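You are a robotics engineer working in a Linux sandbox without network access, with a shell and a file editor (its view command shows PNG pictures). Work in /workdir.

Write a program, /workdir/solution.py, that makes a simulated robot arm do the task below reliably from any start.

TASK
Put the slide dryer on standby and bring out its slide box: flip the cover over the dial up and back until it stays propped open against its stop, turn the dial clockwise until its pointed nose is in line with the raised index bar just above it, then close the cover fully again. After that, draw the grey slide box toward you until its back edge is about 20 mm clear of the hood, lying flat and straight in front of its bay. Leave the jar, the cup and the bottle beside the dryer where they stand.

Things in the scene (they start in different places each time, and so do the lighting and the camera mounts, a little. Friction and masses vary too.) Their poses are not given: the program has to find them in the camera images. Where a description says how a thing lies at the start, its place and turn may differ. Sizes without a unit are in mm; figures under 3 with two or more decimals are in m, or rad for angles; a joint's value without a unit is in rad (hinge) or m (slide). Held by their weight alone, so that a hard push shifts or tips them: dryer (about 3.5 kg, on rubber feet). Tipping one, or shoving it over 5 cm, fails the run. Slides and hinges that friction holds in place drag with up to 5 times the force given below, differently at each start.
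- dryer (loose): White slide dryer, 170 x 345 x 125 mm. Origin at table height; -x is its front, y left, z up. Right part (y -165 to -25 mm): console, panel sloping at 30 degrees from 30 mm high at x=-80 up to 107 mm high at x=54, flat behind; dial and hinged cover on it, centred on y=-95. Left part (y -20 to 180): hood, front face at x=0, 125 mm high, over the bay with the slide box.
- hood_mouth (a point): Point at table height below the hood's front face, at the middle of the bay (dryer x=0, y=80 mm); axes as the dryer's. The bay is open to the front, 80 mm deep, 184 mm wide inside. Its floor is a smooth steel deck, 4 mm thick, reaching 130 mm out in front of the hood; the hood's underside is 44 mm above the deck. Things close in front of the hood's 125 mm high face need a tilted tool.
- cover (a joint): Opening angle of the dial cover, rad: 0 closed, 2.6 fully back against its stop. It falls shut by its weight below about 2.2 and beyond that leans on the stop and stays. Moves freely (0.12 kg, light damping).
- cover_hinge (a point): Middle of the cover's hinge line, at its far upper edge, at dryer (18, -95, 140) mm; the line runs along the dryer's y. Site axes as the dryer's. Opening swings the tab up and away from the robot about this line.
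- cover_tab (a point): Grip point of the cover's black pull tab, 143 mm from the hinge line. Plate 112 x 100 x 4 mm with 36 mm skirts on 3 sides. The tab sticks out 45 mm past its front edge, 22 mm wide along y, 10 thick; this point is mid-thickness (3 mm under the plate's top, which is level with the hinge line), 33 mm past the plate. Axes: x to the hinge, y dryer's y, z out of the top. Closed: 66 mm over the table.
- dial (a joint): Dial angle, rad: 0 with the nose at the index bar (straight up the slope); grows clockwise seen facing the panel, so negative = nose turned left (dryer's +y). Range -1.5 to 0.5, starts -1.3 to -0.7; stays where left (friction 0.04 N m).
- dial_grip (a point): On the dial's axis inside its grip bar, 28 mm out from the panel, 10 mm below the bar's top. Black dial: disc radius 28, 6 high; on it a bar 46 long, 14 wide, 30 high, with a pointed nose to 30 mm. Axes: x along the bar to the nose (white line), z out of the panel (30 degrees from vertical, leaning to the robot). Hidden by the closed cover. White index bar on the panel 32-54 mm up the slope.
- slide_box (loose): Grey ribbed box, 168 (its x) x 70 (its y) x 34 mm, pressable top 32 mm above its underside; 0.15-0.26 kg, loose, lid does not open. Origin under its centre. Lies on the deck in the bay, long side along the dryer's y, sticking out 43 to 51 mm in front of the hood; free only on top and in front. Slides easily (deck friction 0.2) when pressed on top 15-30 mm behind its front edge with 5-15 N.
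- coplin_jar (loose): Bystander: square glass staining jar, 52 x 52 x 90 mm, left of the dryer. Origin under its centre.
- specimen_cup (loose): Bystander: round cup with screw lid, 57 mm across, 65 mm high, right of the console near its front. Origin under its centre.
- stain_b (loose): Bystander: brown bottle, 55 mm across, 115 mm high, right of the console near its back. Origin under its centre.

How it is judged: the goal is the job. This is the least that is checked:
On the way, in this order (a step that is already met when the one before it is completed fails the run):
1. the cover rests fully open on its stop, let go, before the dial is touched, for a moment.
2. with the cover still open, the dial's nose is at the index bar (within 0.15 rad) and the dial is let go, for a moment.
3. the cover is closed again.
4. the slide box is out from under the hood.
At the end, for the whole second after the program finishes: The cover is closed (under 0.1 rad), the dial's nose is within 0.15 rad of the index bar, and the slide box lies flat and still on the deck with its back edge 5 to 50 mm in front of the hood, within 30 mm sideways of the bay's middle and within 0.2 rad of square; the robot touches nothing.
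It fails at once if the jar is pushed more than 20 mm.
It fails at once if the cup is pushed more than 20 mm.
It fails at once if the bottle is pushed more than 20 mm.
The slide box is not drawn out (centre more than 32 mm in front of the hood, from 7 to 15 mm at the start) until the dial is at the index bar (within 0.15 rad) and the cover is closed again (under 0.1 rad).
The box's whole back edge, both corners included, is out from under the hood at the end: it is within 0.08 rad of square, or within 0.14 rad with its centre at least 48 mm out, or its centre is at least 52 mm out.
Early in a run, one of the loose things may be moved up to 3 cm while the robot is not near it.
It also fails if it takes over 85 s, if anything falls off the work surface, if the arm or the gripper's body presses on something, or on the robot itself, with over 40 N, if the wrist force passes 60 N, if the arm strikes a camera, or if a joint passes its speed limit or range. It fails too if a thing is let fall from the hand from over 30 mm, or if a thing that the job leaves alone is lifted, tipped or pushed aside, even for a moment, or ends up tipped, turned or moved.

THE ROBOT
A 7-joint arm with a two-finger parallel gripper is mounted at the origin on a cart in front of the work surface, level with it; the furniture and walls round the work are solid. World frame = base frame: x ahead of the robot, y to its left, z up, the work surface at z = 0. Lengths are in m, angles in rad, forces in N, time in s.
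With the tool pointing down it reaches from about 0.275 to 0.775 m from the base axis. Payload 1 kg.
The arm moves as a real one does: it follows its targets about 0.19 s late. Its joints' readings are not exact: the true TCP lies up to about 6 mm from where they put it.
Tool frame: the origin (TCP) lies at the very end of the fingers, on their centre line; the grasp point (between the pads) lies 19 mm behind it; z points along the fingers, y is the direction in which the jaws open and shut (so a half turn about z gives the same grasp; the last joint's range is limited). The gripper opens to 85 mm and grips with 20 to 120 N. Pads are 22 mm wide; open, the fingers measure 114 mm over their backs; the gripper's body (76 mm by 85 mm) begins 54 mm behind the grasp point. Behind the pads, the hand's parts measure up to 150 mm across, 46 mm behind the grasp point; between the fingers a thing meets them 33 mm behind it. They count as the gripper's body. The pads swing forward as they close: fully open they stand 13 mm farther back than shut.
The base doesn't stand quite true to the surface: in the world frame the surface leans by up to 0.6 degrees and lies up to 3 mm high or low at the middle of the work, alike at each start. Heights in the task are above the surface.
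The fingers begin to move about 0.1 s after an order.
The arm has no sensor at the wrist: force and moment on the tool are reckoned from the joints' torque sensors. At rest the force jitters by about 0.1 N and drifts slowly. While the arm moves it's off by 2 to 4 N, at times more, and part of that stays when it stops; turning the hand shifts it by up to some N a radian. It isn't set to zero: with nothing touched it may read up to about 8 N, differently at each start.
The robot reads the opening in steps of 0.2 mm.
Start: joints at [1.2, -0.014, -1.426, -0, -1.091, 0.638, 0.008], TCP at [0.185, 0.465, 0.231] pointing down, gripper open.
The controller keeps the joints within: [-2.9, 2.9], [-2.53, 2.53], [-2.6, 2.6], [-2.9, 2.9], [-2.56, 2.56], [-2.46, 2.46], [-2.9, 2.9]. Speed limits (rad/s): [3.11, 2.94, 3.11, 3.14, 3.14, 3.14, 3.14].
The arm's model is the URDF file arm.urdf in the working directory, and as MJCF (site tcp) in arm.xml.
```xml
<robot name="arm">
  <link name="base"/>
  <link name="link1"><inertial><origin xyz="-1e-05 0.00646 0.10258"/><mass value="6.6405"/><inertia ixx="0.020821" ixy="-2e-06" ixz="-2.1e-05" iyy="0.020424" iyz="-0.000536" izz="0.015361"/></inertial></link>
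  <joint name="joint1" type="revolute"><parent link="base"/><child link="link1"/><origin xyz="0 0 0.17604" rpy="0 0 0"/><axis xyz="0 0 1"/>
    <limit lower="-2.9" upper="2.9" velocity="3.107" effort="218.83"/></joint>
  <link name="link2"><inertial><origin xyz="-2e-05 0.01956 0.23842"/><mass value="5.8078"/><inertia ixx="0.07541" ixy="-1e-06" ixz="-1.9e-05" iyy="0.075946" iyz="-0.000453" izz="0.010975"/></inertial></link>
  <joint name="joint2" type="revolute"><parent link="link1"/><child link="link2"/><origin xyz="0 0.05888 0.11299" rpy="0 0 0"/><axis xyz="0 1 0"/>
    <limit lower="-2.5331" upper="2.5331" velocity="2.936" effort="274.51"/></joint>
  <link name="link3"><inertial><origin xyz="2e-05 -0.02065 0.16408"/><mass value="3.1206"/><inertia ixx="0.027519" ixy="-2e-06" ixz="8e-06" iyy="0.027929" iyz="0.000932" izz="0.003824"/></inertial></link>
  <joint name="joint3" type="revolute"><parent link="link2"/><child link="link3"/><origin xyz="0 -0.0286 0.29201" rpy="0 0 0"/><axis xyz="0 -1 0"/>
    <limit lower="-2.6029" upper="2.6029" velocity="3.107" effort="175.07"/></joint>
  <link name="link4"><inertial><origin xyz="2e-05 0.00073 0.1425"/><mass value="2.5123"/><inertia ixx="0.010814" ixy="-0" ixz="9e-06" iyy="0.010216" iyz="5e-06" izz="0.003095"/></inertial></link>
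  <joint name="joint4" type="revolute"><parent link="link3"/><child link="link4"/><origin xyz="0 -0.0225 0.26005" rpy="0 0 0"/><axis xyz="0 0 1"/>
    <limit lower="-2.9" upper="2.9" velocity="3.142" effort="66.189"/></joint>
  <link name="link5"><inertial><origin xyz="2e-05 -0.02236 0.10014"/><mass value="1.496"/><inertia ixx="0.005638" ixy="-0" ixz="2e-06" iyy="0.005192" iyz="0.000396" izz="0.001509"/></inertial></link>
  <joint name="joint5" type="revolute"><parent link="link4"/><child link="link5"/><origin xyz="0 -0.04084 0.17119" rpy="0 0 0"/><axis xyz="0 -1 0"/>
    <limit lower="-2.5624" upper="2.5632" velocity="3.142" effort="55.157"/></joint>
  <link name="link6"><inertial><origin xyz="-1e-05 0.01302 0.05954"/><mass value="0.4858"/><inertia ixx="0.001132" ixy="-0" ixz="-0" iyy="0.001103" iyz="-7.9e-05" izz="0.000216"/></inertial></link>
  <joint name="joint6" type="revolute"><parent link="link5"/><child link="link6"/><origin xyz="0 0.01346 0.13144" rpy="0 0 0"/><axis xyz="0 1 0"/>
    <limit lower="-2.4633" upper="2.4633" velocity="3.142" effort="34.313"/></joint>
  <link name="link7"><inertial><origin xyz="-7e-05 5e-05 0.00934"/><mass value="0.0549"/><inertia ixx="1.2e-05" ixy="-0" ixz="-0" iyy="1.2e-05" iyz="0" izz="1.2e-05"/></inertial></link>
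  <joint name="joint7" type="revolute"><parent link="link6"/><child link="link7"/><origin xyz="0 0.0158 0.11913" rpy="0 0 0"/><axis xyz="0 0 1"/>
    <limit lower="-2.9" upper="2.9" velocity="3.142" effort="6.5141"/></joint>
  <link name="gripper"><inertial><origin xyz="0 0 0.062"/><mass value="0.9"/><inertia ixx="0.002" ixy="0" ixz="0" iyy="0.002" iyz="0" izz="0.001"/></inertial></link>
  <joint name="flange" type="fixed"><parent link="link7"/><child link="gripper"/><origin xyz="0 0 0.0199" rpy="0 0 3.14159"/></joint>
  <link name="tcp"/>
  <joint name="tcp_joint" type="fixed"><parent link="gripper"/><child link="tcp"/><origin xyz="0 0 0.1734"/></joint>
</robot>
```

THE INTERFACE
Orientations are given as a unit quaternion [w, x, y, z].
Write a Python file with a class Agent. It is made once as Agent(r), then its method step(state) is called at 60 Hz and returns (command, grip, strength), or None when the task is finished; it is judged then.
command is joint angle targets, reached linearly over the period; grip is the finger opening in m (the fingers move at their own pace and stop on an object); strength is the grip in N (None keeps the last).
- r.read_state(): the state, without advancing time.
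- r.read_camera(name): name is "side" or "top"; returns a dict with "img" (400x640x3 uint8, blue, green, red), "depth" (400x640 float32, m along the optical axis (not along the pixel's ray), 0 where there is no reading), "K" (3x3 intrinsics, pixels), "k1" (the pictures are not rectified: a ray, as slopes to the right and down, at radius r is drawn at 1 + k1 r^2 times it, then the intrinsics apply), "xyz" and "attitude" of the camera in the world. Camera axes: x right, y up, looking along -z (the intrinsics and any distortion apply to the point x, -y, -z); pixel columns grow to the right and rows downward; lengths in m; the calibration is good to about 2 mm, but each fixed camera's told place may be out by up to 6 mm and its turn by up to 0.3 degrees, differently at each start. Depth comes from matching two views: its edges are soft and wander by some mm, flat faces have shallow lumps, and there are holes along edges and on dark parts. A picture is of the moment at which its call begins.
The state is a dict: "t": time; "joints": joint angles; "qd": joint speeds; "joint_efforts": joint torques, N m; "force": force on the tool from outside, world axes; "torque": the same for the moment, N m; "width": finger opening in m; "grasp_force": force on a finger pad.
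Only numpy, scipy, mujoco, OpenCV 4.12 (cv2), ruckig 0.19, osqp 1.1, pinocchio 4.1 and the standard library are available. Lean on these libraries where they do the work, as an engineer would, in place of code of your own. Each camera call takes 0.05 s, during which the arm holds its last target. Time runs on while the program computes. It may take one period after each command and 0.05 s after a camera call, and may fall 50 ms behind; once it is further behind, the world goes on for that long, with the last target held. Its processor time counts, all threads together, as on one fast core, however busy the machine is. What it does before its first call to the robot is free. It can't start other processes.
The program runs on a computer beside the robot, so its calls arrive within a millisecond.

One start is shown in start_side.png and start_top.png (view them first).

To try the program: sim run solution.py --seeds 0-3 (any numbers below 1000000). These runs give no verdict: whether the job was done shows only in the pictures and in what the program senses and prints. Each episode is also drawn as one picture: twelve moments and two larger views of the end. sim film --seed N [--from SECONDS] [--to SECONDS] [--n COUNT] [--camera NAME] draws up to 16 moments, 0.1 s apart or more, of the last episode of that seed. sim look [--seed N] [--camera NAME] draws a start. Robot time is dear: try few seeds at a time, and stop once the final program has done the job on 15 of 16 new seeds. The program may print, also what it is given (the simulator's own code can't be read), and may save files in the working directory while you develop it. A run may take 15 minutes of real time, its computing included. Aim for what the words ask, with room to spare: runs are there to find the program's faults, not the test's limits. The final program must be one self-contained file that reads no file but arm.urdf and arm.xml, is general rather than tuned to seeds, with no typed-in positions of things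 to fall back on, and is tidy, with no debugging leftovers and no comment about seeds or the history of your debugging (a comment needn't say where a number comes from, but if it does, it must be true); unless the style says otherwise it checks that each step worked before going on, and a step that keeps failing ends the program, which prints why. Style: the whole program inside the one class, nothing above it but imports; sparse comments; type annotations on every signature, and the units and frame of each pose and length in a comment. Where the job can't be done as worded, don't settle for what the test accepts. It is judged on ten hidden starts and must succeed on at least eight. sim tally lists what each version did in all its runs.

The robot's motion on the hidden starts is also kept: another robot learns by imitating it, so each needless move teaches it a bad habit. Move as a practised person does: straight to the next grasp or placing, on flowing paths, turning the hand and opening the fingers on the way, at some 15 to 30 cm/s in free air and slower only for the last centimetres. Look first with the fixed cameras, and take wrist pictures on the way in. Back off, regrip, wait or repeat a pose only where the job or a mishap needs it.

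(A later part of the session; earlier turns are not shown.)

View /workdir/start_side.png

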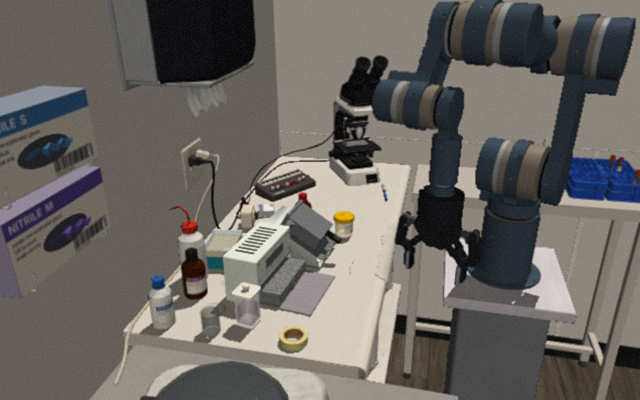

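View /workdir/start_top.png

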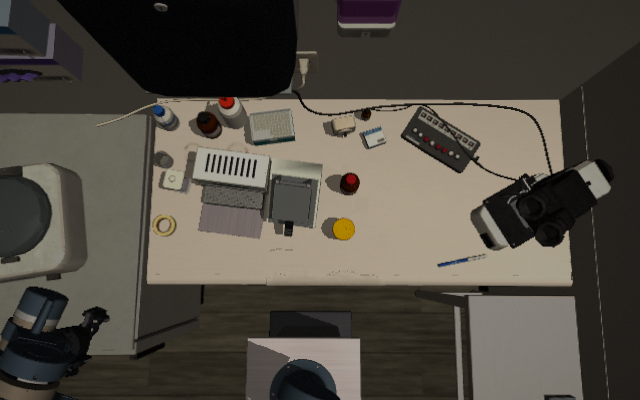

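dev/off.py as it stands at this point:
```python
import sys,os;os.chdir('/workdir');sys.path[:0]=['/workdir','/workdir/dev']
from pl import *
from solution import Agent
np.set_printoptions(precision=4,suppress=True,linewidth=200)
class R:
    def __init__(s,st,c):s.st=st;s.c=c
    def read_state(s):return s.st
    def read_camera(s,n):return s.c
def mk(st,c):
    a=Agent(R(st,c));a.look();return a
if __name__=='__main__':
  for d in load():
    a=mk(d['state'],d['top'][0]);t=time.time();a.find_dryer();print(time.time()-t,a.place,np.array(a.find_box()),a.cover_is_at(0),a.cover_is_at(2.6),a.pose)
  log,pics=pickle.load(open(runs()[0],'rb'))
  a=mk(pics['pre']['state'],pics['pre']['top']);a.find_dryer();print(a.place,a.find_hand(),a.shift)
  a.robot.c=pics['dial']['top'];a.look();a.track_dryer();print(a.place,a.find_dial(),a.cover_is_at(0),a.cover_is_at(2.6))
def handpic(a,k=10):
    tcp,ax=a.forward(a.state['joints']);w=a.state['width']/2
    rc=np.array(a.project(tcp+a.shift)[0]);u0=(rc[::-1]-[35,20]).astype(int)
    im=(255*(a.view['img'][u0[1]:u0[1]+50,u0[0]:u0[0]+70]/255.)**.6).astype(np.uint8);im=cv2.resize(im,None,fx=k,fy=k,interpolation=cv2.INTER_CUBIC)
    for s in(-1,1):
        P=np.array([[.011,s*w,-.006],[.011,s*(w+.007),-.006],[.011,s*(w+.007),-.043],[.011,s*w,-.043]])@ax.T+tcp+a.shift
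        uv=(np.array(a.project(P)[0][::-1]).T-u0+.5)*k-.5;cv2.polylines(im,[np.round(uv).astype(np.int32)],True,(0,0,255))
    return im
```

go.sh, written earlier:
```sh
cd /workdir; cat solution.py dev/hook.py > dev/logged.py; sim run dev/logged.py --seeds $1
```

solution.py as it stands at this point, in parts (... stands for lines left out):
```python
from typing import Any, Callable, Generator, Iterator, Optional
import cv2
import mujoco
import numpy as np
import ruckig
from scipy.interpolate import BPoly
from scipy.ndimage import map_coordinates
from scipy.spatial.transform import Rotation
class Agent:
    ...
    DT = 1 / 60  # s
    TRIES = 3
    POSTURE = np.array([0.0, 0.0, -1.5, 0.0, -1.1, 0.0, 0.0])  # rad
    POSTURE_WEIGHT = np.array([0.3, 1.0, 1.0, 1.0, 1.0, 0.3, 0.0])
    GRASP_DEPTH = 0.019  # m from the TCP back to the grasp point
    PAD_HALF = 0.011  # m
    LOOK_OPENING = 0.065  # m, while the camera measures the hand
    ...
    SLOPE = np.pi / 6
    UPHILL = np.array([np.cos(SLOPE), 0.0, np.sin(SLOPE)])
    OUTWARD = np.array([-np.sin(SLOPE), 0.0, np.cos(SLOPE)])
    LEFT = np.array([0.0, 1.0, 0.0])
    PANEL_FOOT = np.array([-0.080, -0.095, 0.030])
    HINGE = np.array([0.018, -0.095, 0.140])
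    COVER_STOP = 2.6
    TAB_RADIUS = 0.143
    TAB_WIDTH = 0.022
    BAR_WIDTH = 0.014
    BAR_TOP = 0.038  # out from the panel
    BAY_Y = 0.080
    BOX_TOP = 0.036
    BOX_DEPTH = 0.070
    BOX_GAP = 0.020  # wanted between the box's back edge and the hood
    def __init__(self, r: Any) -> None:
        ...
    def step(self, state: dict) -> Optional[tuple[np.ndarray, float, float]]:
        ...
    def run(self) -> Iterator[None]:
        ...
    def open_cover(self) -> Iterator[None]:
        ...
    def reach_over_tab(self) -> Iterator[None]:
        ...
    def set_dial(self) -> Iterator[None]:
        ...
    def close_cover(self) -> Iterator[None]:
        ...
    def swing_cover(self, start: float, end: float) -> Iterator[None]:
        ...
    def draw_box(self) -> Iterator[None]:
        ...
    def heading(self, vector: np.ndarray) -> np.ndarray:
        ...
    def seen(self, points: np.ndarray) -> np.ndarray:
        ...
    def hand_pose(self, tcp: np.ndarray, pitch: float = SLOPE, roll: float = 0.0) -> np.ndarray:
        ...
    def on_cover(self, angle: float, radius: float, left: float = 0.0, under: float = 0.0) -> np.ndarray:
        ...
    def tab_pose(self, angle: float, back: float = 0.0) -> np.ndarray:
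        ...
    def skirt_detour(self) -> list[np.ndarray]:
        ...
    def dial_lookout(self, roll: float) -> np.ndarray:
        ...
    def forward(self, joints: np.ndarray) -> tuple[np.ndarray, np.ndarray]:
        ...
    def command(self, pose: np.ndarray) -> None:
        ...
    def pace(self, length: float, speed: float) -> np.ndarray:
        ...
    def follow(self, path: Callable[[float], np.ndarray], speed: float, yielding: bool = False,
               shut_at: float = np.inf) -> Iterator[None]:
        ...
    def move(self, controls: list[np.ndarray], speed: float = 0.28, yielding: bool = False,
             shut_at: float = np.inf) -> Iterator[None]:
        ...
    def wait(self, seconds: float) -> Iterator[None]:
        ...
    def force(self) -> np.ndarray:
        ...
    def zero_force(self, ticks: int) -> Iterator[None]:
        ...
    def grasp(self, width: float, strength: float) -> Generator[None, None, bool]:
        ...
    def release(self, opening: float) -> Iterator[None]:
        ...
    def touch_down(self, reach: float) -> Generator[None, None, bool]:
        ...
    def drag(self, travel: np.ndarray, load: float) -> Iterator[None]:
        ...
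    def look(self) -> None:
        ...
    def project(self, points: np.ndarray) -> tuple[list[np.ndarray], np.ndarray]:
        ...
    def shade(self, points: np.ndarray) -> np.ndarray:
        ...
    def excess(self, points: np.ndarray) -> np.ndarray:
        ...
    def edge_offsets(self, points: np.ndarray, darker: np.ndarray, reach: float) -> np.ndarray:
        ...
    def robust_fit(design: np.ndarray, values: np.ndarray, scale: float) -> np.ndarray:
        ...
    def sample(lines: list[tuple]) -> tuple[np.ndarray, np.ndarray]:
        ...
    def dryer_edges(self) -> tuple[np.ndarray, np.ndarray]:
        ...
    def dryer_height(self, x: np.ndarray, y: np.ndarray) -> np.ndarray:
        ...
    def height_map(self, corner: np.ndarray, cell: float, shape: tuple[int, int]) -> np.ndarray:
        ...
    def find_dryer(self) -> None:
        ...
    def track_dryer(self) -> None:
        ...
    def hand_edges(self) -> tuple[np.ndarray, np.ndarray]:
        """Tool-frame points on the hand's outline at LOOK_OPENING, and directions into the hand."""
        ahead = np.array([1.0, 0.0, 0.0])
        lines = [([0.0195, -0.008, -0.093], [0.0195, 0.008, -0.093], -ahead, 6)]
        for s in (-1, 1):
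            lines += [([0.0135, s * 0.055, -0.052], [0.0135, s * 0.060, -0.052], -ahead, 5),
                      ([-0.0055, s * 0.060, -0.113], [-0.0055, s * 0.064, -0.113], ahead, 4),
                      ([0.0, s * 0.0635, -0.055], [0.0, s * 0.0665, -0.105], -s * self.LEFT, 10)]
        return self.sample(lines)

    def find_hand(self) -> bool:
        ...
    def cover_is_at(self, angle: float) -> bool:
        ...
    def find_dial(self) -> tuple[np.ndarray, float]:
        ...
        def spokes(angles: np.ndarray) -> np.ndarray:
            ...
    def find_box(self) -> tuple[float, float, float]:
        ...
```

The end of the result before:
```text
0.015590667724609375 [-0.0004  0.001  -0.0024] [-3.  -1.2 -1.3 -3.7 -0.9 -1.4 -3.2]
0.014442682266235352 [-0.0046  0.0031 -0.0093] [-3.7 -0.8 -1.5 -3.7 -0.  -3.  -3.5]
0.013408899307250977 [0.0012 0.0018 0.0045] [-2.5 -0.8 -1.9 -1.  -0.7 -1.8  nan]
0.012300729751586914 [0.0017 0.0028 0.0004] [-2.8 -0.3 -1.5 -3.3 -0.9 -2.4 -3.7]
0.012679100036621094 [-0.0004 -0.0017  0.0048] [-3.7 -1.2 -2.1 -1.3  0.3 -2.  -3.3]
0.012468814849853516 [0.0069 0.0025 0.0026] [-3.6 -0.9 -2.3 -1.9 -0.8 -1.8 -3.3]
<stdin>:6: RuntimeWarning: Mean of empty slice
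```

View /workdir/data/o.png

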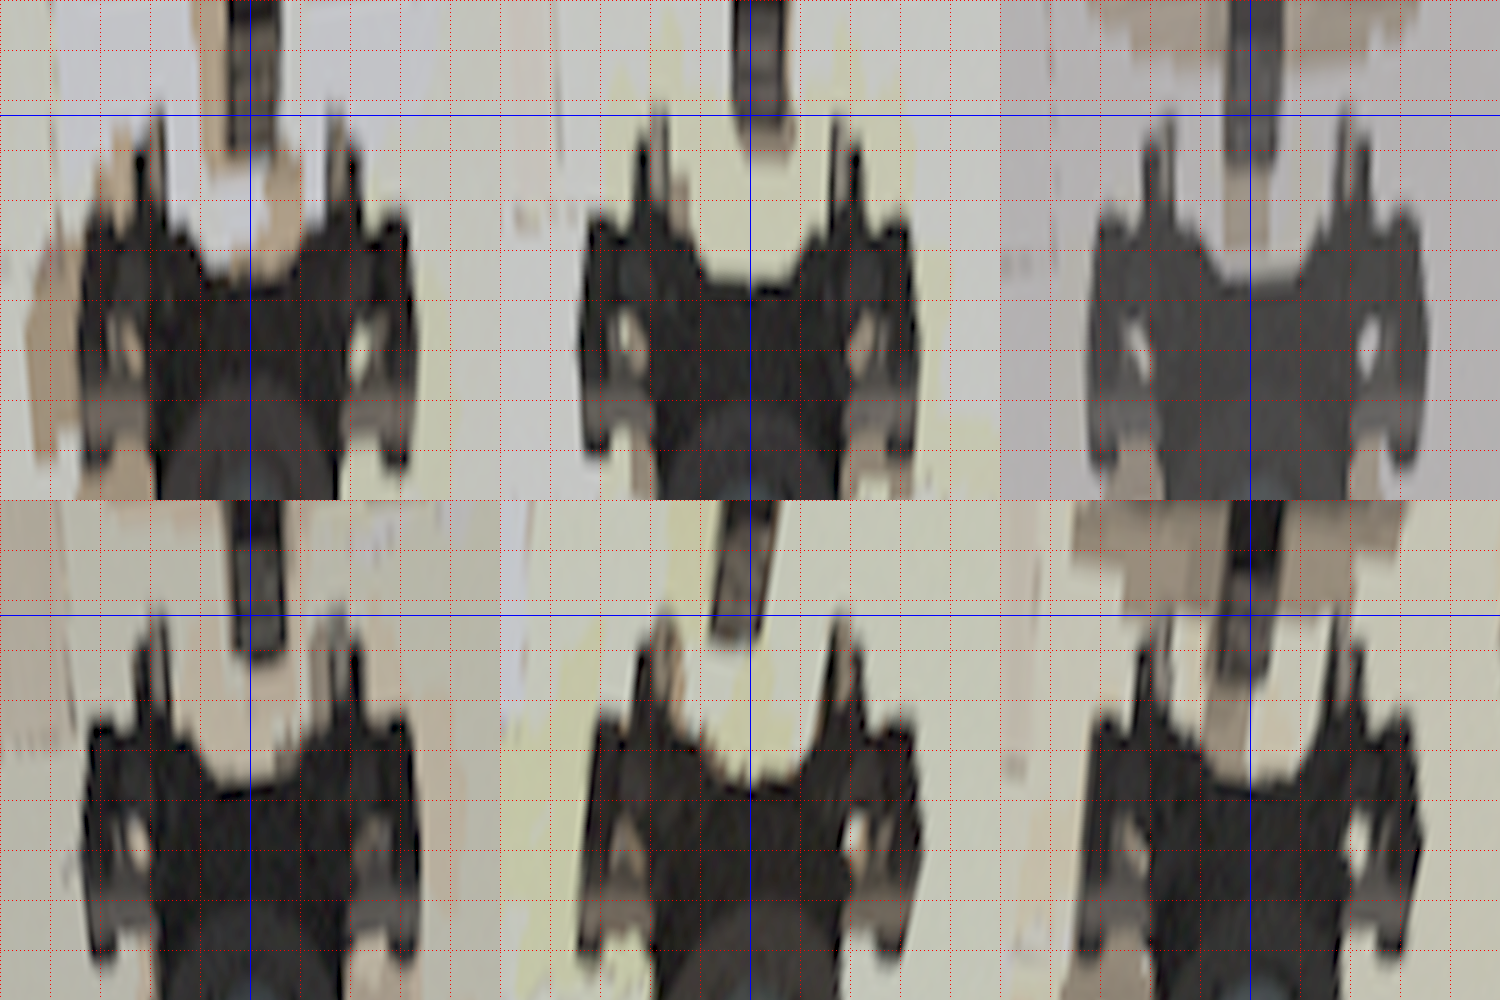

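```bash
cd /workdir; python - <<'E'
s=open('solution.py').read()
s=s.replace("[0.0195, -0.008, -0.093], [0.0195, 0.008, -0.093]","[0.0225, -0.008, -0.093], [0.0225, 0.008, -0.093]")
s=s.replace("[0.0135, s * 0.055, -0.052], [0.0135, s * 0.060, -0.052]","[0.014, s * 0.055, -0.052], [0.014, s * 0.060, -0.052]")
s=s.replace("[-0.0055, s * 0.060, -0.113], [-0.0055, s * 0.064, -0.113]","[-0.0075, s * 0.060, -0.113], [-0.0075, s * 0.064, -0.113]")
s=s.replace("[0.0, s * 0.0635, -0.055], [0.0, s * 0.0665, -0.105]","[0.0, s * 0.067, -0.055], [0.0, s * 0.0675, -0.105]")
open('solution.py','w').write(s)
E
cat > dev/tr.py <<'E'
from off import *
np.set_printoptions(precision=1,suppress=True,linewidth=200)
def trace(f,every,only=None):
    log,pics=pickle.load(open(f,'rb'));a=mk(pics[0]['state'],pics[0]['view']);last=None
    for i,(tag,st,p,g,f0,pl,sh) in enumerate(log):
        a.place=pl;Rz=a.heading(np.eye(3));x=Rz@(a.forward(st['joints'])[0]+sh-pl[:3]);c=Rz@(p[:3]+sh-pl[:3])
        if (tag!=last or i%every==0) and (only is None or any(o in tag for o in only)):print('%5.2f %-28s'%(st['t'],tag[-28:]),'F',Rz@(st['force']-f0),'x',x*1e3,'c',c*1e3,'w%.1f g%.0f'%(st['width']*1e3,st['grasp_force']))
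        last=tag
if __name__=='__main__':trace(runs()[int(sys.argv[1])],int(sys.argv[2]),sys.argv[3:] or None)
E
sh dev/go.sh 4-4; python dev/tr.py -1 10
```

```text
seed 4: ran (24.05 s)
  peaks (forces smoothed over 0.04 s; joint_speed as a share of its limit): {'wrist_N': 16.88, 'joint_speed': 0.46}
  printed:
    0.00 track_dryer [ 0.5239  0.0692 -0.0094 -0.0004] 4ms
    2.83 track_dryer [ 0.5239  0.0692 -0.0093 -0.0004] 8ms
    2.83 find_hand (True, array([-0.0049,  0.0037, -0.0093])) 15ms
    8.42 cover_is_at True 0ms
    8.42 track_dryer [ 0.5234  0.0688 -0.0093  0.0029] 3ms
    8.42 find_dial (array([-0.0202, -0.095 ,  0.0645]), -0.9899999999999995) 3ms
    12.67 track_dryer [ 0.5242  0.0682 -0.0093  0.005 ] 4ms
    12.67 find_dial (array([-0.0198, -0.095 ,  0.0648]), -0.029999999999998694) 3ms
    17.30 track_dryer [ 0.5245  0.0681 -0.0093  0.0082] 4ms
    17.30 cover_is_at True 0ms
    17.30 find_box [-0.0429  0.0773 -0.0209] 3ms
    22.70 track_dryer [ 0.5244  0.0681 -0.0093  0.0063] 4ms
    22.70 find_box [-0.0888  0.0788  0.0118] 3ms
    /workdir/data/run_1799216119658990.pkl
seed 4 drawn, picture: /workdir/pics/film_12_4.png
1 run
 0.00 en_cover/reach_over_tab/move F [-3.7 -0.8 -0.8] x [-339.3  394.9  230.7] c [-339.3  394.9  230.7] w85.3 g0
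 0.22 en_cover/reach_over_tab/move F [-3.7 -0.8 -0.6] x [-339.3  394.9  230.7] c [-336.7  392.   230.5] w77.7 g0
 0.38 en_cover/reach_over_tab/move F [-4.3  0.1 -1.3] x [-336.6  393.2  230.9] c [-323.7  376.8  229.1] w64.9 g0
 0.55 en_cover/reach_over_tab/move F [-4.1  1.  -1.4] x [-324.6  378.2  229. ] c [-300.3  347.4  225.8] w64.9 g0
 0.72 en_cover/reach_over_tab/move F [-3.6  1.4 -1.3] x [-303.4  351.6  226.2] c [-274.4  311.5  220.4] w64.9 g0
 0.88 en_cover/reach_over_tab/move F [-2.4  1.2 -1.4] x [-278.6  317.6  221.5] c [-250.3  274.4  213.5] w64.9 g0
 1.05 en_cover/reach_over_tab/move F [-2.7  0.8 -0.1] x [-254.4  281.   215.1] c [-228.2  236.3  205.2] w64.9 g0
 1.22 en_cover/reach_over_tab/move F [-2.7  1.  -1.3] x [-231.9  243.3  207. ] c [-208.1  197.4  195.6] w64.9 g0
 1.38 en_cover/reach_over_tab/move F [-2.5  1.2 -0.6] x [-211.5  204.6  197.5] c [-190.   157.8  184.6] w64.9 g0
 1.55 en_cover/reach_over_tab/move F [-4.2  1.  -1.2] x [-192.9  165.2  186.8] c [-173.8  117.6  172.5] w64.9 g0
 1.72 en_cover/reach_over_tab/move F [-3.4  0.8 -1.1] x [-176.1  125.   174.8] c [-159.5   77.1  159.2] w64.9 g0
 1.88 en_cover/reach_over_tab/move F [-3.7  1.2 -1.1] x [-160.5   82.9  161.8] c [-147.    36.2  144.9] w64.9 g0
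 2.05 en_cover/reach_over_tab/move F [-3.4  1.6 -1.4] x [-147.6   41.6  147.8] c [-136.2   -5.   129.7] w64.9 g0
 2.22 en_cover/reach_over_tab/move F [-3.8  2.9 -0.9] x [-136.6    0.6  132.7] c [-127.1  -45.8  113.8] w64.9 g0
 2.38 en_cover/reach_over_tab/move F [-3.3  1.6 -0.9] x [-127.5  -39.8  117.3] c [-121.   -77.8  100.9] w64.9 g0
 2.55 en_cover/reach_over_tab/move F [-3.5  1.9 -2. ] x [-121.5  -72.6  106.3] c [-118.4  -93.    94.6] w64.9 g0
 2.72 en_cover/reach_over_tab/move F [-4.3  2.5 -1.4] x [-120.3  -90.3   98.4] c [-118.1  -95.    93.7] w64.9 g0
 2.73 en_cover/reach_over_tab/wait F [-4.2  2.5 -1.2] x [-120.1  -91.1   97.9] c [-118.1  -95.    93.7] w64.9 g0
 2.83 open_cover/move              F [-3.2  2.5 -1. ] x [-123.8  -89.9   96.2] c [-123.   -91.3   93.7] w64.9 g0
 2.93 open_cover/move              F [-3.6  2.8 -0.9] x [-123.2  -90.5   95.3] c [-122.9  -91.3   93.6] w64.9 g0
 3.10 open_cover/move              F [-3.8  2.2 -0.7] x [-122.4  -90.8   94.1] c [-118.4  -91.8   87. ] w64.9 g0
 3.27 open_cover/move              F [-2.9  2.  -0.5] x [-117.9  -91.6   87.3] c [-107.6  -93.2   71.4] w64.9 g0
 3.43 open_cover/move              F [-1.3  1.2 -1.1] x [-111.4  -92.5   69.9] c [-97.  -94.5  56.1] w64.9 g0
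 3.60 open_cover/move              F [-1.6  1.8 -1.4] x [-103.4  -93.5   54.1] c [-93.2 -95.   50.5] w64.9 g0
 3.68 open_cover/grasp/wait        F [-1.9  2.5 -2.1] x [-100.4  -93.9   49.5] c [-93.1 -95.   50.4] w64.9 g0
 3.77 open_cover/grasp/wait        F [-2.6  2.7 -1.8] x [-97.7 -94.3  48.6] c [-93.1 -95.   50.4] w64.9 g0
 3.78 open_cover/grasp/zero_force  F [-2.5  2.7 -1.6] x [-97.1 -94.4  48.7] c [-93.1 -95.   50.4] w64.9 g0
 3.92 open_cover/grasp             F [ 0.1  0.2 -0.1] x [-94.2 -94.8  50.2] c [-93.1 -95.   50.4] w61.4 g0
 3.93 open_cover/grasp             F [ 0.3 -0.2  0. ] x [-94.  -94.9  50.4] c [-93.1 -95.   50.4] w59.2 g0
 4.10 open_cover/grasp             F [-0.2 -0.1 -0.1] x [-93.2 -95.   50.7] c [-93.1 -95.   50.4] w34.4 g0
 4.20 open_cover/swing_cover       F [-3.2  2.3  3.9] x [-93.2 -94.9  50.6] c [-93.1 -95.   50.5] w21.6 g25
 4.27 open_cover/swing_cover       F [-4.5  0.1  4. ] x [-93.1 -94.8  50.6] c [-93.4 -95.   50.9] w21.6 g25
 4.43 open_cover/swing_cover       F [-0.1  1.1  3.2] x [-93.2 -94.8  50.7] c [-98.3 -95.   59.6] w21.6 g25
 4.60 open_cover/swing_cover       F [ 6.  -3.2 -1. ] x [-97.4 -94.6  57.9] c [-107.7  -95.    83.7] w21.6 g24
 4.77 open_cover/swing_cover       F [ 0.6 -7.4 -3.1] x [-105.8  -94.4   78.5] c [-113.   -95.4  113. ] w21.6 g24
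 4.93 open_cover/swing_cover       F [-0.6 -4.  -3. ] x [-111.1  -94.3  106. ] c [-112.   -95.7  142.7] w21.6 g24
 5.10 open_cover/swing_cover       F [ 0.1  1.5 -4.4] x [-110.7  -94.4  135.6] c [-104.9  -95.8  171.6] w21.6 g25
 5.27 open_cover/swing_cover       F [ 3.5  4.7 -4.3] x [-103.3  -94.5  167. ] c [-91.6 -95.5 198.2] w21.6 g26
 5.43 open_cover/swing_cover       F [ 7.1  4.4 -8.9] x [-91.4 -94.6 194.9] c [-72.6 -95.2 221.2] w21.6 g27
 5.60 open_cover/swing_cover       F [ 2.5  2.7 -8.5] x [-75.3 -94.6 217.3] c [-49.1 -95.1 239.7] w21.6 g28
 5.77 open_cover/swing_cover       F [-2.5  2.  -4.8] x [-54.  -94.6 236.1] c [-22.5 -95.  253.2] w21.6 g30
 5.93 open_cover/swing_cover       F [-4.4  1.6 -1.7] x [-28.2 -94.7 250.8] c [  6.3 -94.9 260.9] w21.6 g31
 6.10 open_cover/swing_cover       F [-3.4  1.2 -1.2] x [  0.3 -94.8 259.9] c [ 36.1 -94.9 262.3] w21.6 g30
 6.27 open_cover/swing_cover       F [-2.8  0.7  1.5] x [ 30.3 -94.9 263. ] c [ 65.3 -94.8 257.6] w21.6 g30
 6.43 open_cover/swing_cover       F [-2.8 -0.2  2.5] x [ 59.7 -95.  260.1] c [ 85.5 -94.8 250.4] w21.6 g29
 6.60 open_cover/swing_cover       F [-0.7  1.7  5.2] x [ 80.9 -95.2 254. ] c [ 90.  -94.8 248.5] w21.6 g29
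 6.65 open_cover/swing_cover/wait  F [-0.1  0.7  5.7] x [ 84.5 -95.3 252.6] c [ 90.  -94.8 248.5] w21.6 g29
 6.77 open_cover/swing_cover/wait  F [ 0.9 -0.4  5.9] x [ 88.6 -95.3 250.8] c [ 90.  -94.8 248.5] w21.6 g29
 6.80 open_cover/release           F [ 0.3 -1.   5.6] x [ 89.1 -95.2 250.6] c [ 90.  -94.8 248.5] w21.6 g29
 6.93 open_cover/move              F [ 0.6 -1.7  0.6] x [ 89.5 -95.3 249.9] c [ 90.  -94.8 248.5] w25.1 g0
 7.10 open_cover/move              F [ 0.7 -2.1  1. ] x [ 89.3 -95.  248.5] c [ 88.  -94.8 252.1] w40.1 g0
 7.27 open_cover/move              F [ 1.4 -1.8  0. ] x [ 87.7 -94.8 248.8] c [ 75.5 -94.9 268.8] w40.1 g0
 7.43 open_cover/move              F [ 1.  -1.  -0.7] x [ 77.2 -94.  266.4] c [ 42.1 -94.9 288.2] w40.1 g0
 7.60 open_cover/move              F [ 1.  -0.8 -0.1] x [ 49.7 -94.  288.9] c [ -2.8 -95.  283.7] w40.1 g0
 7.77 open_cover/move              F [ 1.4 -0.8  0.2] x [  6.8 -95.7 287.7] c [-40.7 -95.  260.5] w40.1 g0
 7.93 open_cover/move              F [-0.1  0.2  1.1] x [-31.8 -95.8 268.2] c [-70.1 -95.  230.2] w40.1 g0
 8.10 open_cover/move              F [-0.7 -1.7 -0.3] x [-62.4 -95.8 239.7] c [-87.5 -95.  206.1] w40.1 g0
 8.27 open_cover/move              F [-0.1 -0.7  0.1] x [-82.1 -95.8 214.8] c [-93.9 -95.  195.8] w40.1 g0
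 8.42 set_dial/move                F [-0.1 -1.3 -0.2] x [-90.2 -95.2 202.8] c [-94.2 -94.3 194.9] w40.1 g0
 8.48 set_dial/move                F [-0.3 -1.2 -0.1] x [-91.4 -94.8 200.4] c [-94.2 -94.3 194.9] w40.1 g0
 8.65 set_dial/move                F [ 0.3 -2.  -0.1] x [-92.8 -94.6 197. ] c [-92.2 -94.4 191.3] w36.0 g0
 8.82 set_dial/move                F [-0.7 -2.8  0.2] x [-92.1 -94.5 193.9] c [-83.7 -94.5 176. ] w36.0 g0
 8.98 set_dial/move                F [-0.4 -2.5  0.3] x [-83.9 -95.8 181.7] c [-70.7 -94.7 152.8] w36.0 g0
 9.15 set_dial/move                F [-0.2 -1.3  1.4] x [-72.2 -97.1 160. ] c [-56.2 -94.9 127.1] w36.0 g0
 9.32 set_dial/move                F [-1.1 -2.9  0.1] x [-57.9 -97.4 135. ] c [-40.8 -95.  100.2] w36.0 g0
 9.48 set_dial/move                F [ 0.3 -2.7  1.2] x [-43.8 -97.4 108.5] c [-31.7 -95.   84.3] w36.0 g0
 9.65 set_dial/move                F [ 1.1 -3.3  0.4] x [-36.4 -97.1  88.6] c [-30.2 -95.   81.8] w36.0 g0
 9.67 set_dial/grasp/wait          F [ 1.2 -2.8  0.3] x [-35.9 -97.   87.5] c [-30.2 -95.   81.8] w36.0 g0
 9.77 set_dial/grasp/zero_force    F [ 0.3 -3.2 -0.2] x [-33.8 -96.3  83.1] c [-30.2 -95.   81.8] w36.0 g0
 9.82 set_dial/grasp/zero_force    F [ 0.9 -3.6  0. ] x [-33.2 -95.9  82.2] c [-30.2 -95.   81.8] w36.0 g0
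 9.90 set_dial/grasp               F [-0.3 -0.  -0.1] x [-32.4 -95.5  81.6] c [-30.2 -95.   81.8] w32.5 g0
 9.98 set_dial/grasp               F [ 0.4 -0.  -0.1] x [-31.5 -95.3  81.8] c [-30.2 -95.   81.8] w20.1 g0
10.03 set_dial/move                F [-0.8 -4.3 -5.8] x [-32.1 -94.6  81.3] c [-30.2 -95.   81.8] w13.3 g32
10.15 set_dial/move                F [-7.8 -6.   1.1] x [-31.8 -94.6  81.2] c [-30.5 -95.3  81.8] w13.3 g35
10.32 set_dial/move                F [-7.8 -6.5  1.7] x [-31.8 -94.7  81.2] c [-31.  -95.7  81.9] w13.3 g35
10.48 set_dial/move                F [-9.4 -8.1  2.6] x [-31.7 -94.7  81.2] c [-31.6 -96.2  82.1] w13.3 g35
10.65 set_dial/move                F [-4.4 -1.6 -3.6] x [-31.7 -95.   81.3] c [-32.  -96.4  82.1] w13.3 g34
10.82 set_dial/move                F [-1.1 -1.7 -8.8] x [-31.7 -95.1  81.5] c [-32.1 -96.5  81.7] w13.3 g34
10.98 set_dial/move                F [  2.1  -0.9 -13.3] x [-31.6 -95.3  81.5] c [-32.1 -96.6  80.9] w13.3 g33
11.15 set_dial/move                F [-5.4 -1.2  0.6] x [-31.5 -95.5  81.4] c [-32.2 -96.7  80.5] w13.3 g35
11.32 set_dial/wait                F [-6.5 -0.6  2. ] x [-31.5 -95.6  81.4] c [-32.5 -96.7  80.7] w13.3 g35
11.47 set_dial/release             F [-5.2 -0.5  1.1] x [-31.6 -95.7  81.4] c [-32.5 -96.7  80.7] w13.3 g35
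11.48 set_dial/release             F [-5.  -0.1  0.3] x [-31.6 -95.7  81.4] c [-32.5 -96.7  80.7] w13.3 g35
11.60 set_dial/move                F [-1.4  2.7  1. ] x [-31.3 -95.5  81.6] c [-32.5 -96.7  80.7] w16.8 g0
11.65 set_dial/move                F [-0.4  3.4  0.8] x [-30.7 -95.   81.9] c [-32.6 -96.7  80.8] w23.9 g0
11.82 set_dial/move                F [-0.   3.2  0.3] x [-31.8 -95.6  81.5] c [-36.3 -96.5  88.1] w40.1 g0
11.98 set_dial/move                F [ 0.3  3.3 -0.8] x [-37.9 -95.4  84.7] c [-48.8 -95.9 111.6] w40.1 g0
12.15 set_dial/move                F [ 0.2  3.2 -0.8] x [-48.4 -94.2 107.3] c [-67.7 -95.3 146.5] w40.1 g0
12.32 set_dial/move                F [-0.1  2.7  0.5] x [-64.  -93.2 140.4] c [-84.7 -95.  177.5] w40.1 g0
12.48 set_dial/move                F [-0.5  2.9 -0.5] x [-79.1 -93.2 171.9] c [-93.2 -95.  192.8] w40.1 g0
12.65 set_dial/move                F [-0.4  3.4  0.7] x [-89.  -93.9 189.5] c [-94.4 -95.  194.9] w40.1 g0
12.67 close_cover/move             F [-0.6  3.1  0.8] x [-90.6 -93.2 190.3] c [-95.4 -94.2 194.9] w40.1 g0
12.87 close_cover/move             F [-0.5  2.4  0.1] x [-94.8 -93.7 193.2] c [-93.8 -94.2 197.6] w44.6 g0
13.03 close_cover/move             F [-1.2  2.7 -0.5] x [-93.9 -94.3 198.2] c [-83.4 -94.3 213.4] w45.0 g0
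13.20 close_cover/move             F [-1.   3.6  0.6] x [-85.5 -95.7 213.9] c [-59.8 -94.5 242.8] w45.0 g0
13.37 close_cover/move             F [-1.1  2.9 -0.2] x [-63.7 -96.2 240.6] c [-24.5 -94.8 272.7] w45.0 g0
13.53 close_cover/move             F [-1.6  2.5 -0.3] x [-30.  -96.7 270.3] c [ 18.8 -94.9 289.2] w45.0 g0
13.70 close_cover/move             F [-1.3  3.1  0.3] x [ 11.9 -97.1 288.8] c [ 62.3 -95.  280.7] w45.0 g0
13.87 close_cover/move             F [-0.2  2.6  0. ] x [ 53.9 -97.3 284.8] c [ 85.8 -95.  259.6] w45.0 g0
14.03 close_cover/move             F [-0.1  2.   1.2] x [ 78.9 -97.2 265.3] c [ 92.7 -95.  249.1] w45.0 g0
14.17 close_cover/grasp/wait       F [-0.2  2.3  0.1] x [ 87.9 -96.7 254.8] c [ 93.2 -95.  248.4] w45.0 g0
14.20 close_cover/grasp/wait       F [-0.5  2.3  0.3] x [ 89.2 -96.5 253.5] c [ 93.2 -95.  248.4] w45.0 g0
14.27 close_cover/grasp/zero_force F [-0.4  3.3 -0.1] x [ 91.  -96.  252.2] c [ 93.2 -95.  248.4] w45.0 g0
14.37 close_cover/grasp/zero_force F [-0.6  2.9  0.3] x [ 92.4 -95.5 251.4] c [ 93.2 -95.  248.4] w45.0 g0
14.40 close_cover/grasp            F [ 0.   0.  -0.3] x [ 92.6 -95.4 251.3] c [ 93.2 -95.  248.4] w41.5 g0
14.53 close_cover/grasp            F [-1.1  1.3  2.3] x [ 93.2 -95.2 250.6] c [ 93.2 -95.  248.4] w21.8 g5
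14.55 close_cover/swing_cover      F [-2.5  0.8  3.9] x [ 93.3 -95.2 250.6] c [ 93.2 -95.  248.4] w21.6 g24
14.70 close_cover/swing_cover      F [-3.6 -0.6  6.6] x [ 93.4 -95.1 250.6] c [ 90.2 -95.  250.1] w21.6 g25
14.87 close_cover/swing_cover      F [ 2.9 -1.4  2.1] x [ 92.6 -95.1 251. ] c [ 72.9 -95.  257.6] w21.6 g24
15.03 close_cover/swing_cover      F [ 5.2 -7.3  2.8] x [ 77.9 -94.8 257.1] c [ 44.7 -95.4 264.3] w21.6 g24
15.20 close_cover/swing_cover      F [4.1 1.9 2.8] x [ 51.5 -95.  263.9] c [ 15.  -95.5 264.9] w21.6 g25
15.37 close_cover/swing_cover      F [3.2 3.6 4.9] x [ 22.6 -94.8 265.7] c [-14.2 -95.3 259.2] w21.6 g26
15.53 close_cover/swing_cover      F [2.4 4.2 6.2] x [ -6.3 -94.6 261.7] c [-41.6 -95.1 247.5] w21.6 g26
15.70 close_cover/swing_cover      F [-1.8  5.3 11.5] x [-33.7 -94.5 251.9] c [-65.9 -94.8 230.7] w21.6 g28
15.87 close_cover/swing_cover      F [-6.2  4.4 14.6] x [-58.9 -94.4 236.1] c [-86.3 -94.4 209.4] w21.6 g30
16.03 close_cover/swing_cover      F [-8.5  3.8 13. ] x [-81.2 -94.3 214.7] c [-101.8  -94.1  184.4] w21.6 g32
16.20 close_cover/swing_cover      F [-11.    2.9   8.6] x [-98.6 -94.2 189.1] c [-111.6  -93.8  156.7] w21.6 g33
16.37 close_cover/swing_cover      F [-10.6   0.4   6.6] x [-110.1  -94.1  160.7] c [-115.3  -93.8  127.3] w21.6 g33
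16.53 close_cover/swing_cover      F [-7.5  0.5  4.1] x [-115.5  -94.1  133. ] c [-112.3  -93.7   97.9] w21.6 g33
16.70 close_cover/swing_cover      F [-10.7  -1.9   2.5] x [-115.   -94.2  103.6] c [-104.   -93.8   71.4] w21.6 g33
16.87 close_cover/swing_cover      F [-9.   0.2 -0.3] x [-109.1  -94.4   76.5] c [-98.1 -93.8  58.5] w21.6 g32
17.02 close_cover/swing_cover/wait F [-6.5  4.   0.1] x [-103.9  -94.5   62.4] c [-97.7 -93.7  57.3] w21.6 g31
17.03 close_cover/swing_cover/wait F [-6.3  4.4  0.2] x [-103.5  -94.5   61.6] c [-97.7 -93.7  57.3] w21.6 g31
17.17 close_cover/release          F [-7.3  4.6  0.3] x [-101.9  -94.6   58.2] c [-97.7 -93.7  57.3] w21.6 g31
17.20 close_cover/release          F [-7.6  4.5  0.3] x [-101.8  -94.5   57.9] c [-97.7 -93.7  57.3] w21.6 g31
17.30 draw_box/move                F [-1.   0.2  0.9] x [-101.1  -94.3   57.9] c [-98.3 -93.3  57.3] w25.1 g0
17.42 draw_box/move                F [-0.6 -0.3  0.4] x [-98.7 -94.9  58.8] c [-98.5 -93.3  57.7] w39.8 g0
17.58 draw_box/move                F [0.1 0.3 0.4] x [-98.3 -94.   58.6] c [-103.1  -92.5   66.2] w40.1 g0
17.75 draw_box/move                F [ 0.9 -0.6 -0.9] x [-105.9  -90.6   61.9] c [-111.1  -79.6   89.8] w40.1 g0
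17.92 draw_box/move                F [-0.1 -1.5 -0.4] x [-112.4  -78.1   80.5] c [-104.4  -40.9  107.6] w40.1 g0
18.08 draw_box/move                F [ 0.9 -1.8  0.2] x [-105.4  -46.   100. ] c [-86.    1.7 108.5] w16.8 g0
18.25 draw_box/move                F [-0.1 -1.3  0.1] x [-88.9  -5.5 106.2] c [-62.2  40.2  97.9] w0.0 g0
18.42 draw_box/move                F [-0.2 -1.   0.4] x [-66.9  32.5  97.8] c [-36.9  68.   77.3] w0.0 g0
18.58 draw_box/move                F [-0.1 -0.6 -0. ] x [-43.4  61.3  79.9] c [-20.6  76.7  58.2] w0.0 g0
18.75 draw_box/move                F [-0.7 -0.2  0.3] x [-27.7  73.5  60.6] c [-16.   77.3  51.5] w0.0 g0
18.85 draw_box/touch_down          F [-0.6 -0.2 -0.4] x [-22.9  75.4  53.7] c [-15.9  77.3  51.1] w0.0 g0
18.92 draw_box/touch_down          F [-0.7 -0.7  0.2] x [-20.6  76.   52. ] c [-15.9  77.3  50.4] w0.0 g0
19.08 draw_box/touch_down          F [ 0.2 -0.4 -0.1] x [-16.7  77.2  51.6] c [-15.9  77.3  48.6] w0.0 g0
19.25 draw_box/touch_down          F [ 0.   0.2 -0.1] x [-15.7  77.3  49.9] c [-15.9  77.3  46.7] w0.0 g0
19.42 draw_box/touch_down          F [-0.1  0.1 -0. ] x [-15.1  77.7  48.4] c [-15.9  77.3  44.9] w0.0 g0
19.58 draw_box/touch_down          F [0.2 0.4 0.1] x [-14.3  78.   47.4] c [-15.9  77.3  43.1] w0.0 g0
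19.75 draw_box/touch_down          F [0.1 0.6 0.2] x [-15.2  77.4  44.5] c [-15.9  77.3  41.2] w0.0 g0
19.92 draw_box/touch_down          F [-0.4  0.6  0.4] x [-15.8  77.2  41.7] c [-15.9  77.3  39.4] w0.0 g0
20.08 draw_box/touch_down          F [ 0.2  0.1 -0.2] x [-15.8  77.3  39.8] c [-15.9  77.3  37.6] w0.0 g0
20.25 draw_box/drag                F [-1.8 -0.6  5.9] x [-15.7  77.4  38. ] c [-15.9  77.3  37.2] w0.0 g3
20.42 draw_box/drag                F [-1.6 -1.   7. ] x [-15.1  77.6  38. ] c [-16.1  77.3  37.1] w-0.0 g4
20.58 draw_box/drag                F [ 0.4 -3.7 11.9] x [-15.2  77.7  37.9] c [-22.   77.7  37. ] w0.0 g6
20.75 draw_box/drag                F [ 3.7 -2.  14.4] x [-17.6  79.9  37.8] c [-30.3  78.1  37.4] w-0.0 g7
20.92 draw_box/drag                F [ 3.3 -0.8 13. ] x [-25.4  81.1  37.9] c [-38.6  78.6  37.6] w-0.0 g7
21.08 draw_box/drag                F [ 2.2 -0.4 12.7] x [-33.9  81.6  37.9] c [-46.9  79.1  37.8] w-0.0 g6
21.25 draw_box/drag                F [ 2.9 -1.  12.7] x [-42.5  81.9  38. ] c [-55.2  79.6  38. ] w-0.0 g6
21.42 draw_box/drag                F [ 3.2 -0.6 11.5] x [-51.   82.3  38.1] c [-62.3  80.   38.1] w-0.0 g6
21.58 draw_box/drag                F [ 2.5  0.1 11.9] x [-57.8  82.7  38.1] c [-63.   80.   38.3] w-0.0 g6
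21.72 draw_box/move                F [ 3.1  0.4 11.2] x [-59.8  82.8  38.1] c [-63.   80.   38.4] w-0.0 g5
21.75 draw_box/move                F [ 2.9  0.4 11.4] x [-60.   82.8  38.1] c [-63.   80.   38.4] w-0.0 g5
21.92 draw_box/move                F [1.3 2.  6.5] x [-60.5  82.4  38.3] c [-63.8  80.   45. ] w-0.0 g3
22.08 draw_box/move                F [ 0.8  0.2 -0.5] x [-65.6  78.5  41.2] c [-74.5  80.   67. ] w0.0 g0
22.25 draw_box/move                F [ 1.2  0.3 -0.9] x [-76.3  77.1  60. ] c [-98.5  80.   93.5] w0.0 g0
22.42 draw_box/move                F [ 0.9 -0.3 -0.3] x [-93.   80.6  90.3] c [-120.7   80.   112.7] w0.0 g0
22.58 draw_box/move                F [ 0.4 -1.3 -0.3] x [-113.5   81.8  110.5] c [-129.5   80.   119.6] w0.0 g0
22.70                              F [ 0.6 -0.6 -0.7] x [-122.6   81.8  117.7] c [-130.1   79.7  120. ] w0.0 g0
```

View /workdir/pics/film_12_4.png

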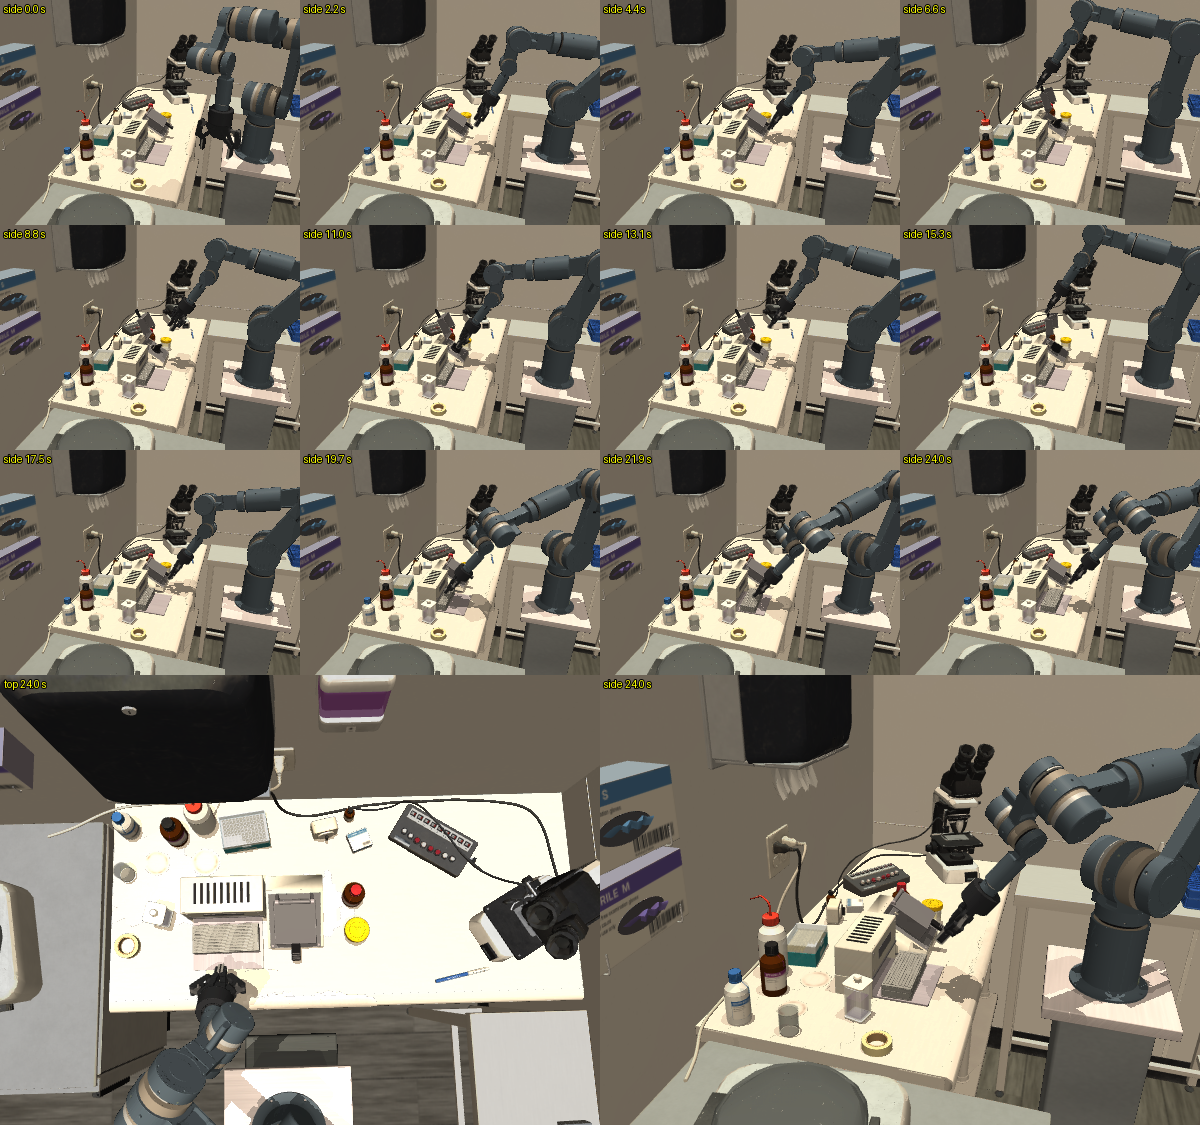

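```bash
cd /workdir/dev; python - <<'E'
from off import *
from scipy.signal import lfilter
log,pics=pickle.load(open(runs()[-1],'rb'));a=mk(pics[0]['state'],pics[0]['view'])
Q=[]
for l in log: a.command(l[2]);Q.append(a.joints)
Q=np.array(Q);t=np.array([l[1]['t'] for l in log]);M=np.array([l[1]['joints'] for l in log])
T=np.arange(0,t[-1],1/60);idx=np.searchsorted(t,T+1e-3)-1;Qr=Q[idx];Mr=np.stack([np.interp(T,t,M[:,j]) for j in range(7)],1)
for j in range(7):
  best=[]
  for dl in range(0,14):
   for tau in np.arange(.01,.25,.005):
    k=np.exp(-1/60/tau);Y=lfilter([1-k],[1,-k],Qr[:,j]-Qr[0,j])+Qr[0,j];Y=np.roll(Y,dl);best.append((np.std((Y-Mr[:,j])[20:]),dl,tau,dl/60+tau-1/120))
  print(j,np.array(min(best)),np.ptp(Qr[:,j]))
for f in sorted(glob.glob('data/pre_*')):
    st,v,sd,pl,sh=pickle.load(open(f,'rb'));a=mk(st,v);tcp,ax=a.forward(st['joints']);a.place=pl;a.shift=sh;a.find_hand();sh=a.shift
    a.place=np.r_[tcp+sh,0];o=[]
    for r,z0 in((.0375,-.13),(.0375,-.16),(.024,-.2),(.024,-.22),(.024,-.24),(.024,-.26)):
        y,z=np.mgrid[-.008:.0081:.002,z0-.01:z0+.01:.002];P=np.stack([np.sqrt(r*r-y*y),y,z],-1)@ax.T;e=a.excess(P);o+=[np.nanmedian(e)*1e3]
    print(sh*1e3,np.array(o).round(1))
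E
```

```text
0 [0.0026 6.     0.105  0.1967] 1.347286422963559
1 [0.0032 7.     0.095  0.2033] 0.6868497161011482
2 [0.0028 7.     0.09   0.1983] 0.8656127120035833
3 [0.0031 5.     0.13   0.205 ] 0.6426926214100547
4 [0.0026 6.     0.11   0.2017] 0.5226549011059649
5 [0.0026 5.     0.125  0.2   ] 1.2031030100112874
6 [0.0015 5.     0.12   0.195 ] 2.117355204744474
[-0.1645  2.1047 -2.4477] [ 9.5 10.5 -0.5  0.7  0.2  3. ]
[-4.6617  3.8855 -9.2686] [-41.1   4.4   6.9   3.4   0.    1.1]
[ 1.1183 -1.3285  4.4766] [-30.7   3.5   3.    3.5   2.9   1.7]
[1.6333 2.8181 0.3951] [-31.7   0.6  -7.   -3.4  -2.2  -2. ]
[-0.2304 -3.985   4.7614] [-15.7   1.2   2.1   2.    3.4   4.2]
[7.2454 0.6168 2.5868] [ 4.4  4.5  1.6  0.4 -1.5 -1.7]
```

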